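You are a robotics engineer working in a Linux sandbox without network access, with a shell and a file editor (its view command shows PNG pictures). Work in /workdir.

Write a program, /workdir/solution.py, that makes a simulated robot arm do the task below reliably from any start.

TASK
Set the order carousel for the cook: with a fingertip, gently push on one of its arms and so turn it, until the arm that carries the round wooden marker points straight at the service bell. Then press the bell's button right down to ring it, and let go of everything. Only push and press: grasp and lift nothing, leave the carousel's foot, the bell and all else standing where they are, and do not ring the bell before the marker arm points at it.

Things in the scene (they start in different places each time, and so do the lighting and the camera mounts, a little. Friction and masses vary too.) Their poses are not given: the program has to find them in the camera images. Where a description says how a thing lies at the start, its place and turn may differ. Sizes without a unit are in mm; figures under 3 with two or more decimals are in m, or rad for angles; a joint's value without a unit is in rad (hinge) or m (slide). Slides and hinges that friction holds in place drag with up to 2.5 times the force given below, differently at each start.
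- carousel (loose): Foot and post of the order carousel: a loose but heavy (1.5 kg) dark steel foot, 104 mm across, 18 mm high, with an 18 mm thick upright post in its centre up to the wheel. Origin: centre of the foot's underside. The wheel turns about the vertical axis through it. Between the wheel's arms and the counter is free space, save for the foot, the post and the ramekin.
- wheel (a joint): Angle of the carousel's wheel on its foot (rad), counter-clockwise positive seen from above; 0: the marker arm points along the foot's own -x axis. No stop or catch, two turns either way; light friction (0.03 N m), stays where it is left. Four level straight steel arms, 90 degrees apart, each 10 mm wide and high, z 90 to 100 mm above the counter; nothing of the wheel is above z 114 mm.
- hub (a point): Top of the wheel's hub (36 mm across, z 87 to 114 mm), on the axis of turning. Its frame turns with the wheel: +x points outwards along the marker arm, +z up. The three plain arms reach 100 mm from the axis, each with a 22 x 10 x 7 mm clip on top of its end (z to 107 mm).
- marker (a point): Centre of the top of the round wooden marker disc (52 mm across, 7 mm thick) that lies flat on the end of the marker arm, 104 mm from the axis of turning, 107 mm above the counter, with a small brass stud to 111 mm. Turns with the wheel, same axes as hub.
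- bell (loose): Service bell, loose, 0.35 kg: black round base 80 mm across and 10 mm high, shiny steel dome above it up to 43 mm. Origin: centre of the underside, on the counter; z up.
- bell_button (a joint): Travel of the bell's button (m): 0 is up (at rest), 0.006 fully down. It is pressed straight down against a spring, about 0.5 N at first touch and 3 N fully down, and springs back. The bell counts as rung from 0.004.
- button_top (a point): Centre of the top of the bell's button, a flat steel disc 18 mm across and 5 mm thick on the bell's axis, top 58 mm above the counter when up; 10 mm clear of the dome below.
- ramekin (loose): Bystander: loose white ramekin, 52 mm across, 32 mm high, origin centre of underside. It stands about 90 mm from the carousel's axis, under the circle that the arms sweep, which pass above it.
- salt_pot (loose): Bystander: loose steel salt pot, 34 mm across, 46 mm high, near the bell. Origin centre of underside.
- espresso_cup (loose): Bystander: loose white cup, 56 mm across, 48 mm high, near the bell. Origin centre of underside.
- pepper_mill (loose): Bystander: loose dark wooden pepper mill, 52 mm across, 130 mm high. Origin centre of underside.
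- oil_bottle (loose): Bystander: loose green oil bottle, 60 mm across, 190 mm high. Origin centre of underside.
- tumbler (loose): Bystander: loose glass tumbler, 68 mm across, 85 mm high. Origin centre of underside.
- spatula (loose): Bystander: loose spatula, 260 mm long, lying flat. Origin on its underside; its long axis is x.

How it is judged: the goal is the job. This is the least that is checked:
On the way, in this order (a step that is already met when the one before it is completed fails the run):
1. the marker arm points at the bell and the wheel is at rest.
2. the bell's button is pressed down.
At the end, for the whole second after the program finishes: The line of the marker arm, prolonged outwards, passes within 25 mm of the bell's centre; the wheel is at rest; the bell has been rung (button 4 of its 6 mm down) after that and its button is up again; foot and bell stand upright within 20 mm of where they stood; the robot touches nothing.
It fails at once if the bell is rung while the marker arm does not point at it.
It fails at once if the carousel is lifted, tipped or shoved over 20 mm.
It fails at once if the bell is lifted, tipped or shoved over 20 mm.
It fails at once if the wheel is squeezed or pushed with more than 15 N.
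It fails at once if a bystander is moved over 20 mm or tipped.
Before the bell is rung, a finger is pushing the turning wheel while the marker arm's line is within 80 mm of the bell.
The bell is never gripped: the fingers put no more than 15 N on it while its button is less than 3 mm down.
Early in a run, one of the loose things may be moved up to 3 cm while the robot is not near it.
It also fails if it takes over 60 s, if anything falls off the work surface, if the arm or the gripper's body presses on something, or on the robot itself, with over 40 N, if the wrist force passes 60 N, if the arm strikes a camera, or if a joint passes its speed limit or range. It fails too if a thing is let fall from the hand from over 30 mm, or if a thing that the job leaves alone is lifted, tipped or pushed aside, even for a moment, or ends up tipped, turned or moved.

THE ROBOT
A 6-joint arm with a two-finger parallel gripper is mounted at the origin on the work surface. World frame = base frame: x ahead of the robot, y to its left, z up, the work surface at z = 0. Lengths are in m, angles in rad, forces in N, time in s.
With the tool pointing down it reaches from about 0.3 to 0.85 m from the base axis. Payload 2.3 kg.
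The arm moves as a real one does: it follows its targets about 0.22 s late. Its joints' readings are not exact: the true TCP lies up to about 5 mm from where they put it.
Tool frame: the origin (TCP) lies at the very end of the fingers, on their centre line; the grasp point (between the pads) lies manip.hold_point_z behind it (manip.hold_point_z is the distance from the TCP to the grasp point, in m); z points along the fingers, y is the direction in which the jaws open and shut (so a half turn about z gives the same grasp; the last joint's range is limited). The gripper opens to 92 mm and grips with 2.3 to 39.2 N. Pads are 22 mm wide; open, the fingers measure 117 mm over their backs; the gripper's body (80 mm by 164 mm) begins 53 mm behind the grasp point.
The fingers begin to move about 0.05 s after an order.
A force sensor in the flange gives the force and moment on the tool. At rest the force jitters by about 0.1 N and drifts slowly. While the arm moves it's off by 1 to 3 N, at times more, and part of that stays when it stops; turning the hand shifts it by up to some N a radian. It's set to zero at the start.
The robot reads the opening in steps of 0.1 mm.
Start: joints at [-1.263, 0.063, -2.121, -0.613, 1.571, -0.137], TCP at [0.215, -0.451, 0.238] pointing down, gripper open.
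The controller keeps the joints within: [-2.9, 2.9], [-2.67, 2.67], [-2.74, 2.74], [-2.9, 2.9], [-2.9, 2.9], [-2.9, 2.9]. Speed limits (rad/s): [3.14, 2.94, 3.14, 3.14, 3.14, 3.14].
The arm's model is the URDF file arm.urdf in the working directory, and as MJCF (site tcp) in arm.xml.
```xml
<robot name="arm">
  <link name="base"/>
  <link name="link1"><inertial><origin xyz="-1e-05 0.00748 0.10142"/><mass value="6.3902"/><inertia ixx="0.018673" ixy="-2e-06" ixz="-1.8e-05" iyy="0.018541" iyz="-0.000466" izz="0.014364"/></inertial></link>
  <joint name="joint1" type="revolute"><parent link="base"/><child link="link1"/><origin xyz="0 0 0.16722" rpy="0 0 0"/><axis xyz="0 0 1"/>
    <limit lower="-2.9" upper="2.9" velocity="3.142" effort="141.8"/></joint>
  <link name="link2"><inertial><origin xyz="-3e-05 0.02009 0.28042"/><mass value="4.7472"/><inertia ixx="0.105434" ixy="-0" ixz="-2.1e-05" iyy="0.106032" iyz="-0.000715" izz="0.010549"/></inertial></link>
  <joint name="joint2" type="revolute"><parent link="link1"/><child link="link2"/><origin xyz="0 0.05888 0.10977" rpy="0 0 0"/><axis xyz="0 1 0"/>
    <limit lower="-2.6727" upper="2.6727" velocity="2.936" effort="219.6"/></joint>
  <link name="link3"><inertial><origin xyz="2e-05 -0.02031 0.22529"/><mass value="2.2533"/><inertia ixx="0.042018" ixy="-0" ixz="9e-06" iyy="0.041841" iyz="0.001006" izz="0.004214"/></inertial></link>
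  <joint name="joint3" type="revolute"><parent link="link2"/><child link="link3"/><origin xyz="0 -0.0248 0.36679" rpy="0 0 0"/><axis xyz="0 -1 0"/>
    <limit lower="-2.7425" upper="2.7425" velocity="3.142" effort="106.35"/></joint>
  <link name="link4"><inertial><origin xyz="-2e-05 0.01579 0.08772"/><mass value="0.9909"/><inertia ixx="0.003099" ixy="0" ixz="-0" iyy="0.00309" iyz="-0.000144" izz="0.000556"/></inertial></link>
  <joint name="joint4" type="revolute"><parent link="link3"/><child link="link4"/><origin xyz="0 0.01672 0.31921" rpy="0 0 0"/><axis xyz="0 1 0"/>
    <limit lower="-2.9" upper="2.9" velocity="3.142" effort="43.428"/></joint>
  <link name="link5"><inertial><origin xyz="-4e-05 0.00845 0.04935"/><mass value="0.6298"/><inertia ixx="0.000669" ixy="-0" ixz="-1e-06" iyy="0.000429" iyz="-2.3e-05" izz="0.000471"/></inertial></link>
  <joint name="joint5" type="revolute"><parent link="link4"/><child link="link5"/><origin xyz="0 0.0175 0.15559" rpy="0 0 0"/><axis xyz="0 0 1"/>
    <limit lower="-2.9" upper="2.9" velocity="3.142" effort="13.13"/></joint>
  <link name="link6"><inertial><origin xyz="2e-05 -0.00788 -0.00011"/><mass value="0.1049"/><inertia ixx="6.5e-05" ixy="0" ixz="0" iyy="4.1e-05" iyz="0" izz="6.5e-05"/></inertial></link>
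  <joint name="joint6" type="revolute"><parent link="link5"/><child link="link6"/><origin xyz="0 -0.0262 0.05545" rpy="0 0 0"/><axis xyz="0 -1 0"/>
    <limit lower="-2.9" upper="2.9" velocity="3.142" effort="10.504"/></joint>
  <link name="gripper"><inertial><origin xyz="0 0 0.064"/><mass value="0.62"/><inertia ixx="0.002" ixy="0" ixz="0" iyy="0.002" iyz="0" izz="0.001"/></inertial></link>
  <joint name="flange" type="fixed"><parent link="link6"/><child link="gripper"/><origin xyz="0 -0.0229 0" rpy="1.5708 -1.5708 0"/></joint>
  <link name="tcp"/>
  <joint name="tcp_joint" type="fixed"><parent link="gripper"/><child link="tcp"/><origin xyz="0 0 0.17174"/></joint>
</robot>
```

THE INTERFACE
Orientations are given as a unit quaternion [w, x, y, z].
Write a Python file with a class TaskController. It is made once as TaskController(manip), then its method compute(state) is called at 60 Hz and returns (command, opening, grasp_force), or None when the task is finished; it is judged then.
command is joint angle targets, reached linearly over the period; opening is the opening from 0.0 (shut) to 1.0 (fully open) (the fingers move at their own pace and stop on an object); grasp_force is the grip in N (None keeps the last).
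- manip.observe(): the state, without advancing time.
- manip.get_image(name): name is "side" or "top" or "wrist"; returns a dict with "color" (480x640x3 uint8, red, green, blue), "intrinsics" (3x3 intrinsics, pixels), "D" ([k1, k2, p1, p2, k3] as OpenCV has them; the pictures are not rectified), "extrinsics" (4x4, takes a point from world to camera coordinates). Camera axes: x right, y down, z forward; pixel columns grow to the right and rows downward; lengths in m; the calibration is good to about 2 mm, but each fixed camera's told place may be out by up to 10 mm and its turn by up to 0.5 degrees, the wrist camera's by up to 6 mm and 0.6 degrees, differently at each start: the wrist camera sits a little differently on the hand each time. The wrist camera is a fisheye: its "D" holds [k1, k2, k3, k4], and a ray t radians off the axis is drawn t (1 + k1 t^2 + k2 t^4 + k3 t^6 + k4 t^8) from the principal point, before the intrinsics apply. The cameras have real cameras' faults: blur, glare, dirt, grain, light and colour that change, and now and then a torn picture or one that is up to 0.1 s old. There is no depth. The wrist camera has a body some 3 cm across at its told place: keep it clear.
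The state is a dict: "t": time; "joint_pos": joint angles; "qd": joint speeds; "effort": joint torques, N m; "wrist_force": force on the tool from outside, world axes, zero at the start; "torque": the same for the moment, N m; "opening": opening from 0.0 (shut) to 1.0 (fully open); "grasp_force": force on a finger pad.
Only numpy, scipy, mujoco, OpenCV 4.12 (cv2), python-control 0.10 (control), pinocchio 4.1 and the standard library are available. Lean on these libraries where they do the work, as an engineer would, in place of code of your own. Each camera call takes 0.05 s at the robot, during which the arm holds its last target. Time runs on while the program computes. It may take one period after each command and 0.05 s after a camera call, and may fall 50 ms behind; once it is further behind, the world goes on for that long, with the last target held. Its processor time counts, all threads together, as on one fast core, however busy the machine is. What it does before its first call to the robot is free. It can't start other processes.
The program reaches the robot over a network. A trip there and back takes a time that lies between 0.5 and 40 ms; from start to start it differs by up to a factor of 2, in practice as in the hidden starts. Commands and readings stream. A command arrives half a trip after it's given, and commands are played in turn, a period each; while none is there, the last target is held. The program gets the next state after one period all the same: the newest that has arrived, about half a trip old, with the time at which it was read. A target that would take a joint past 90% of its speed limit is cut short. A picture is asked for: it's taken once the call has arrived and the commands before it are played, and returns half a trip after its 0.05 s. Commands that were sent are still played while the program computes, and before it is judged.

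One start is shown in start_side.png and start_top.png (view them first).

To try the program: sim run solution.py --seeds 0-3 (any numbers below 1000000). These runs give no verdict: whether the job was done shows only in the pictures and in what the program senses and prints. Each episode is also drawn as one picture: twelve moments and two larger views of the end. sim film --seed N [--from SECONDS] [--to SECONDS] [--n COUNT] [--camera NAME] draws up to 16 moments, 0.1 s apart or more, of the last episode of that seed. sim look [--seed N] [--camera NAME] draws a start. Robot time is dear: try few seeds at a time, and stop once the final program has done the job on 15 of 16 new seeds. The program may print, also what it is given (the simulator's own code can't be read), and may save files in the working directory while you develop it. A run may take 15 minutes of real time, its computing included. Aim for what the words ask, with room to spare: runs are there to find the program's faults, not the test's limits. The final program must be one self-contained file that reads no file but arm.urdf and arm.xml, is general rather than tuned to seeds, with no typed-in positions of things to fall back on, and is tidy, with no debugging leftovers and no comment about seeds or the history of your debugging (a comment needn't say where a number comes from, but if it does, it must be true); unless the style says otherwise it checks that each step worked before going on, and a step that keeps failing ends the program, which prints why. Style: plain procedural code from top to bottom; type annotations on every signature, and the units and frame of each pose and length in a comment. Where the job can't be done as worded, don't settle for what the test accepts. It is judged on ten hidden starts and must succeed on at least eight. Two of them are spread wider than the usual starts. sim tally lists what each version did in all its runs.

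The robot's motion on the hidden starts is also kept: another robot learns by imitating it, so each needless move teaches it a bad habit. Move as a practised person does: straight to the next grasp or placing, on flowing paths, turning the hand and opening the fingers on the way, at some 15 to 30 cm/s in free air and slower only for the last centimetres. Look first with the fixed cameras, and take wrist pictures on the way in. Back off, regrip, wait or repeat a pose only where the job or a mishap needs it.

View /workdir/start_side.png

View /workdir/start_top.png

```bash
cd /workdir; ls -la; cat arm.xml; sim --help; nproc; python -V
```

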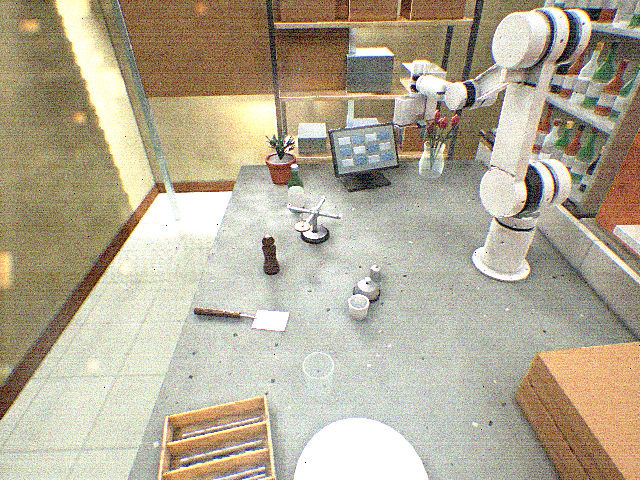

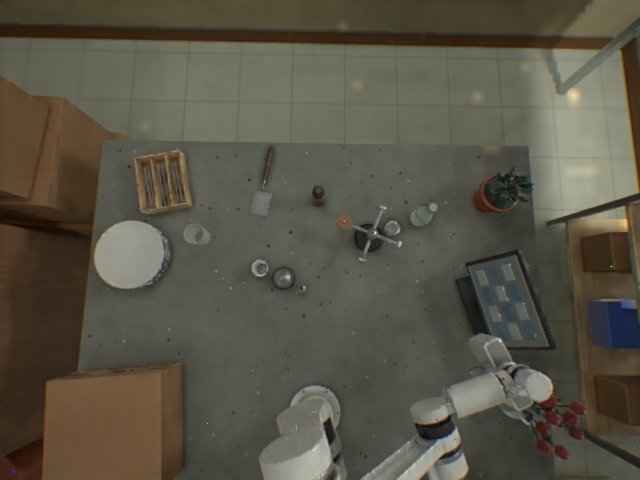

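```text
total 1084
drwxr-xr-x  3 agent agent   4096 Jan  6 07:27 .
drwxr-xr-x 23 root  root    4096 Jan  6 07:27 ..
-rw-r--r--  1 agent agent   3055 Jan  1  1970 arm.urdf
-rw-r--r--  1 agent agent   2093 Jan  1  1970 arm.xml
drwxr-xr-x  2 agent agent   4096 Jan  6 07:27 pics
-rw-r--r--  1 agent agent 777889 Jan  1  1970 start_side.png
-rw-r--r--  1 agent agent 307686 Jan  1  1970 start_top.png
<mujoco model="arm">
  <compiler angle="radian" eulerseq="XYZ"/>
  <worldbody>
    <body name="link1" pos="0 0 0.16722" euler="0 0 0">
      <joint name="joint1" axis="0 0 1" range="-2.9 2.9" armature="4.05"/>
      <inertial pos="-1e-05 0.00748 0.10142" mass="6.3902" fullinertia="0.018673 0.018541 0.014364 -2e-06 -1.8e-05 -0.000466"/>
      <body name="link2" pos="0 0.05888 0.10977" euler="0 0 0">
        <joint name="joint2" axis="0 1 0" range="-2.6727 2.6727" armature="10.9"/>
        <inertial pos="-3e-05 0.02009 0.28042" mass="4.7472" fullinertia="0.105434 0.106032 0.010549 -0 -2.1e-05 -0.000715"/>
        <body name="link3" pos="0 -0.0248 0.36679" euler="0 0 0">
          <joint name="joint3" axis="0 -1 0" range="-2.7425 2.7425" armature="3.7"/>
          <inertial pos="2e-05 -0.02031 0.22529" mass="2.2533" fullinertia="0.042018 0.041841 0.004214 -0 9e-06 0.001006"/>
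          <body name="link4" pos="0 0.01672 0.31921" euler="0 0 0">
            <joint name="joint4" axis="0 1 0" range="-2.9 2.9" armature="0.342"/>
            <inertial pos="-2e-05 0.01579 0.08772" mass="0.9909" fullinertia="0.003099 0.00309 0.000556 0 -0 -0.000144"/>
            <body name="link5" pos="0 0.0175 0.15559" euler="0 0 0">
              <joint name="joint5" axis="0 0 1" range="-2.9 2.9" armature="0.0969"/>
              <inertial pos="-4e-05 0.00845 0.04935" mass="0.6298" fullinertia="0.000669 0.000429 0.000471 -0 -1e-06 -2.3e-05"/>
              <body name="link6" pos="0 -0.0262 0.05545" euler="0 0 0">
                <joint name="joint6" axis="0 -1 0" range="-2.9 2.9" armature="0.0609"/>
                <inertial pos="2e-05 -0.00788 -0.00011" mass="0.1049" fullinertia="6.5e-05 4.1e-05 6.5e-05 0 0 0"/>
                <body name="gripper" pos="0 -0.0229 0" euler="1.5708 -1.5708 0">
                  <inertial pos="0 0 0.064" mass="0.62" diaginertia="0.002 0.002 0.001"/>
                  <site name="tcp" pos="0 0 0.17174"/>
                </body>
              </body>
            </body>
          </body>
        </body>
      </body>
    </body>
  </worldbody>
</mujoco>usage: sim [-h] {run,look,film,tally} ...

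positional arguments:
  {run,look,film,tally}

options:
  -h, --help            show this help message and exit
4
Python 3.13.15
```

```bash
cd /workdir; for c in run look film tally; do sim $c --help; done; ls pics
cat > grab.py <<'E'
import numpy as np, pickle, os, time
class TaskController:
    def __init__(s, manip):
        s.m=manip; s.n=0
        print([a for a in dir(manip) if not a.startswith('_')], manip.hold_point_z)
    def compute(s, st):
        print(st)
        d={}
        for c in ['top','side','wrist']:
            d[c]=[s.m.get_image(c) for _ in range(3)]
            print(c,{k:v for k,v in d[c][0].items() if k!='color'})
        d['st']=s.m.observe()
        print(d['st']['t'])
        os.makedirs('/workdir/data',exist_ok=True)
        pickle.dump(d,open('/workdir/data/g_%d.pkl'%time.time_ns(),'wb'))
        return None
E
sim run grab.py --seeds 0; ls data pics
```

```text
usage: sim run [-h] [--seeds SEEDS] [--film] program

positional arguments:
  program

options:
  -h, --help     show this help message and exit
  --seeds SEEDS
  --film
usage: sim look [-h] [--seed SEED] [--camera CAMERA]

options:
  -h, --help       show this help message and exit
  --seed SEED
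  --camera CAMERA
usage: sim film [-h] [--seed SEED] [--from START] [--to STOP] [--n N]
                [--camera CAMERA]

options:
  -h, --help       show this help message and exit
  --seed SEED
  --from START
  --to STOP
  --n N
  --camera CAMERA
usage: sim tally [-h] [program]

positional arguments:
  program

options:
  -h, --help  show this help message and exit
seed 0: ran (1.77 s)
  peaks (forces smoothed over 0.04 s; joint_speed as a share of its limit): {'wrist_N': 0.01, 'joint_speed': 0.0}
  printed:
    ['PlanningError', 'get_image', 'hold_point_z', 'observe'] 0.0115
    {'t': 0.0, 'joint_pos': array([-1.2630183 ,  0.06340596, -2.12075361, -0.61255567,  1.57080118,
           -0.13704744]), 'qd': array([ 0.00065656, -0.00029348, -0.00105017,  0.00012248, -0.00075434,
           -0.00031545]), 'effort': array([ 3.76449323e-03, -1.83544579e+01,  1.57392517e+01, -3.70067335e+00,
           -4.40687853e-03,  2.88052412e-03]), 'wrist_force': array([0., 0., 0.]), 'torque': array([-6.93931416e-05, -9.76383672e-04,  5.90624637e-04]), 'grasp_force': 0.0, 'opening': 1.0005336527989543}
    top {'intrinsics': array([[348.29333333,   0.        , 329.14      ],
           [  0.        , 348.29333333, 239.02666667],
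           [  0.        ,   0.        ,   1.        ]]), 'D': array([0., 0., 0., 0., 0.]), 'extrinsics': array([[-0.01017067, -0.99994704,  0.00157619, -0.04069721],
           [-0.99109739,  0.00987138, -0.13277247,  0.57300064],
           [ 0.13274988, -0.00291254, -0.99114529,  1.1594585 ],
           [ 0.        ,  0.        ,  0.        ,  1.        ]])}
    side {'intrinsics': array([[366.35,   0.  , 321.98],
           [  0.  , 366.46, 233.03],
           [  0.  ,   0.  ,   1.  ]]), 'D': array([-0.0326 ,  0.03686, -0.00016, -0.00024, -0.01284]), 'extrinsics': array([[-0.99964778,  0.01774686,  0.01973214,  0.56308264],
           [-0.00557403,  0.58653299, -0.80990616,  0.09948087],
           [-0.02594684, -0.80973088, -0.58622748,  1.17350631],
           [ 0.        ,  0.        ,  0.        ,  1.        ]])}
    wrist {'intrinsics': array([[237.05,   0.  , 319.5 ],
           [  0.  , 237.6 , 239.5 ],
           [  0.  ,   0.  ,   1.  ]]), 'D': array([0.3497, 0.0012, 0.    , 0.    ]), 'extrinsics': array([[-9.02341703e-01, -4.31020262e-01, -9.92099451e-04,
             1.36613457e-02],
           [-4.11103319e-01,  8.59949363e-01,  3.02458516e-01,
             4.35644139e-01],
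           [-1.29512594e-01,  2.73328788e-01, -9.53162033e-01,
             5.47737752e-01],
           [ 0.00000000e+00,  0.00000000e+00,  0.00000000e+00,
             1.00000000e+00]])}
    0.475
1 run
data:
g_1799220657338648226.pkl

pics:
```

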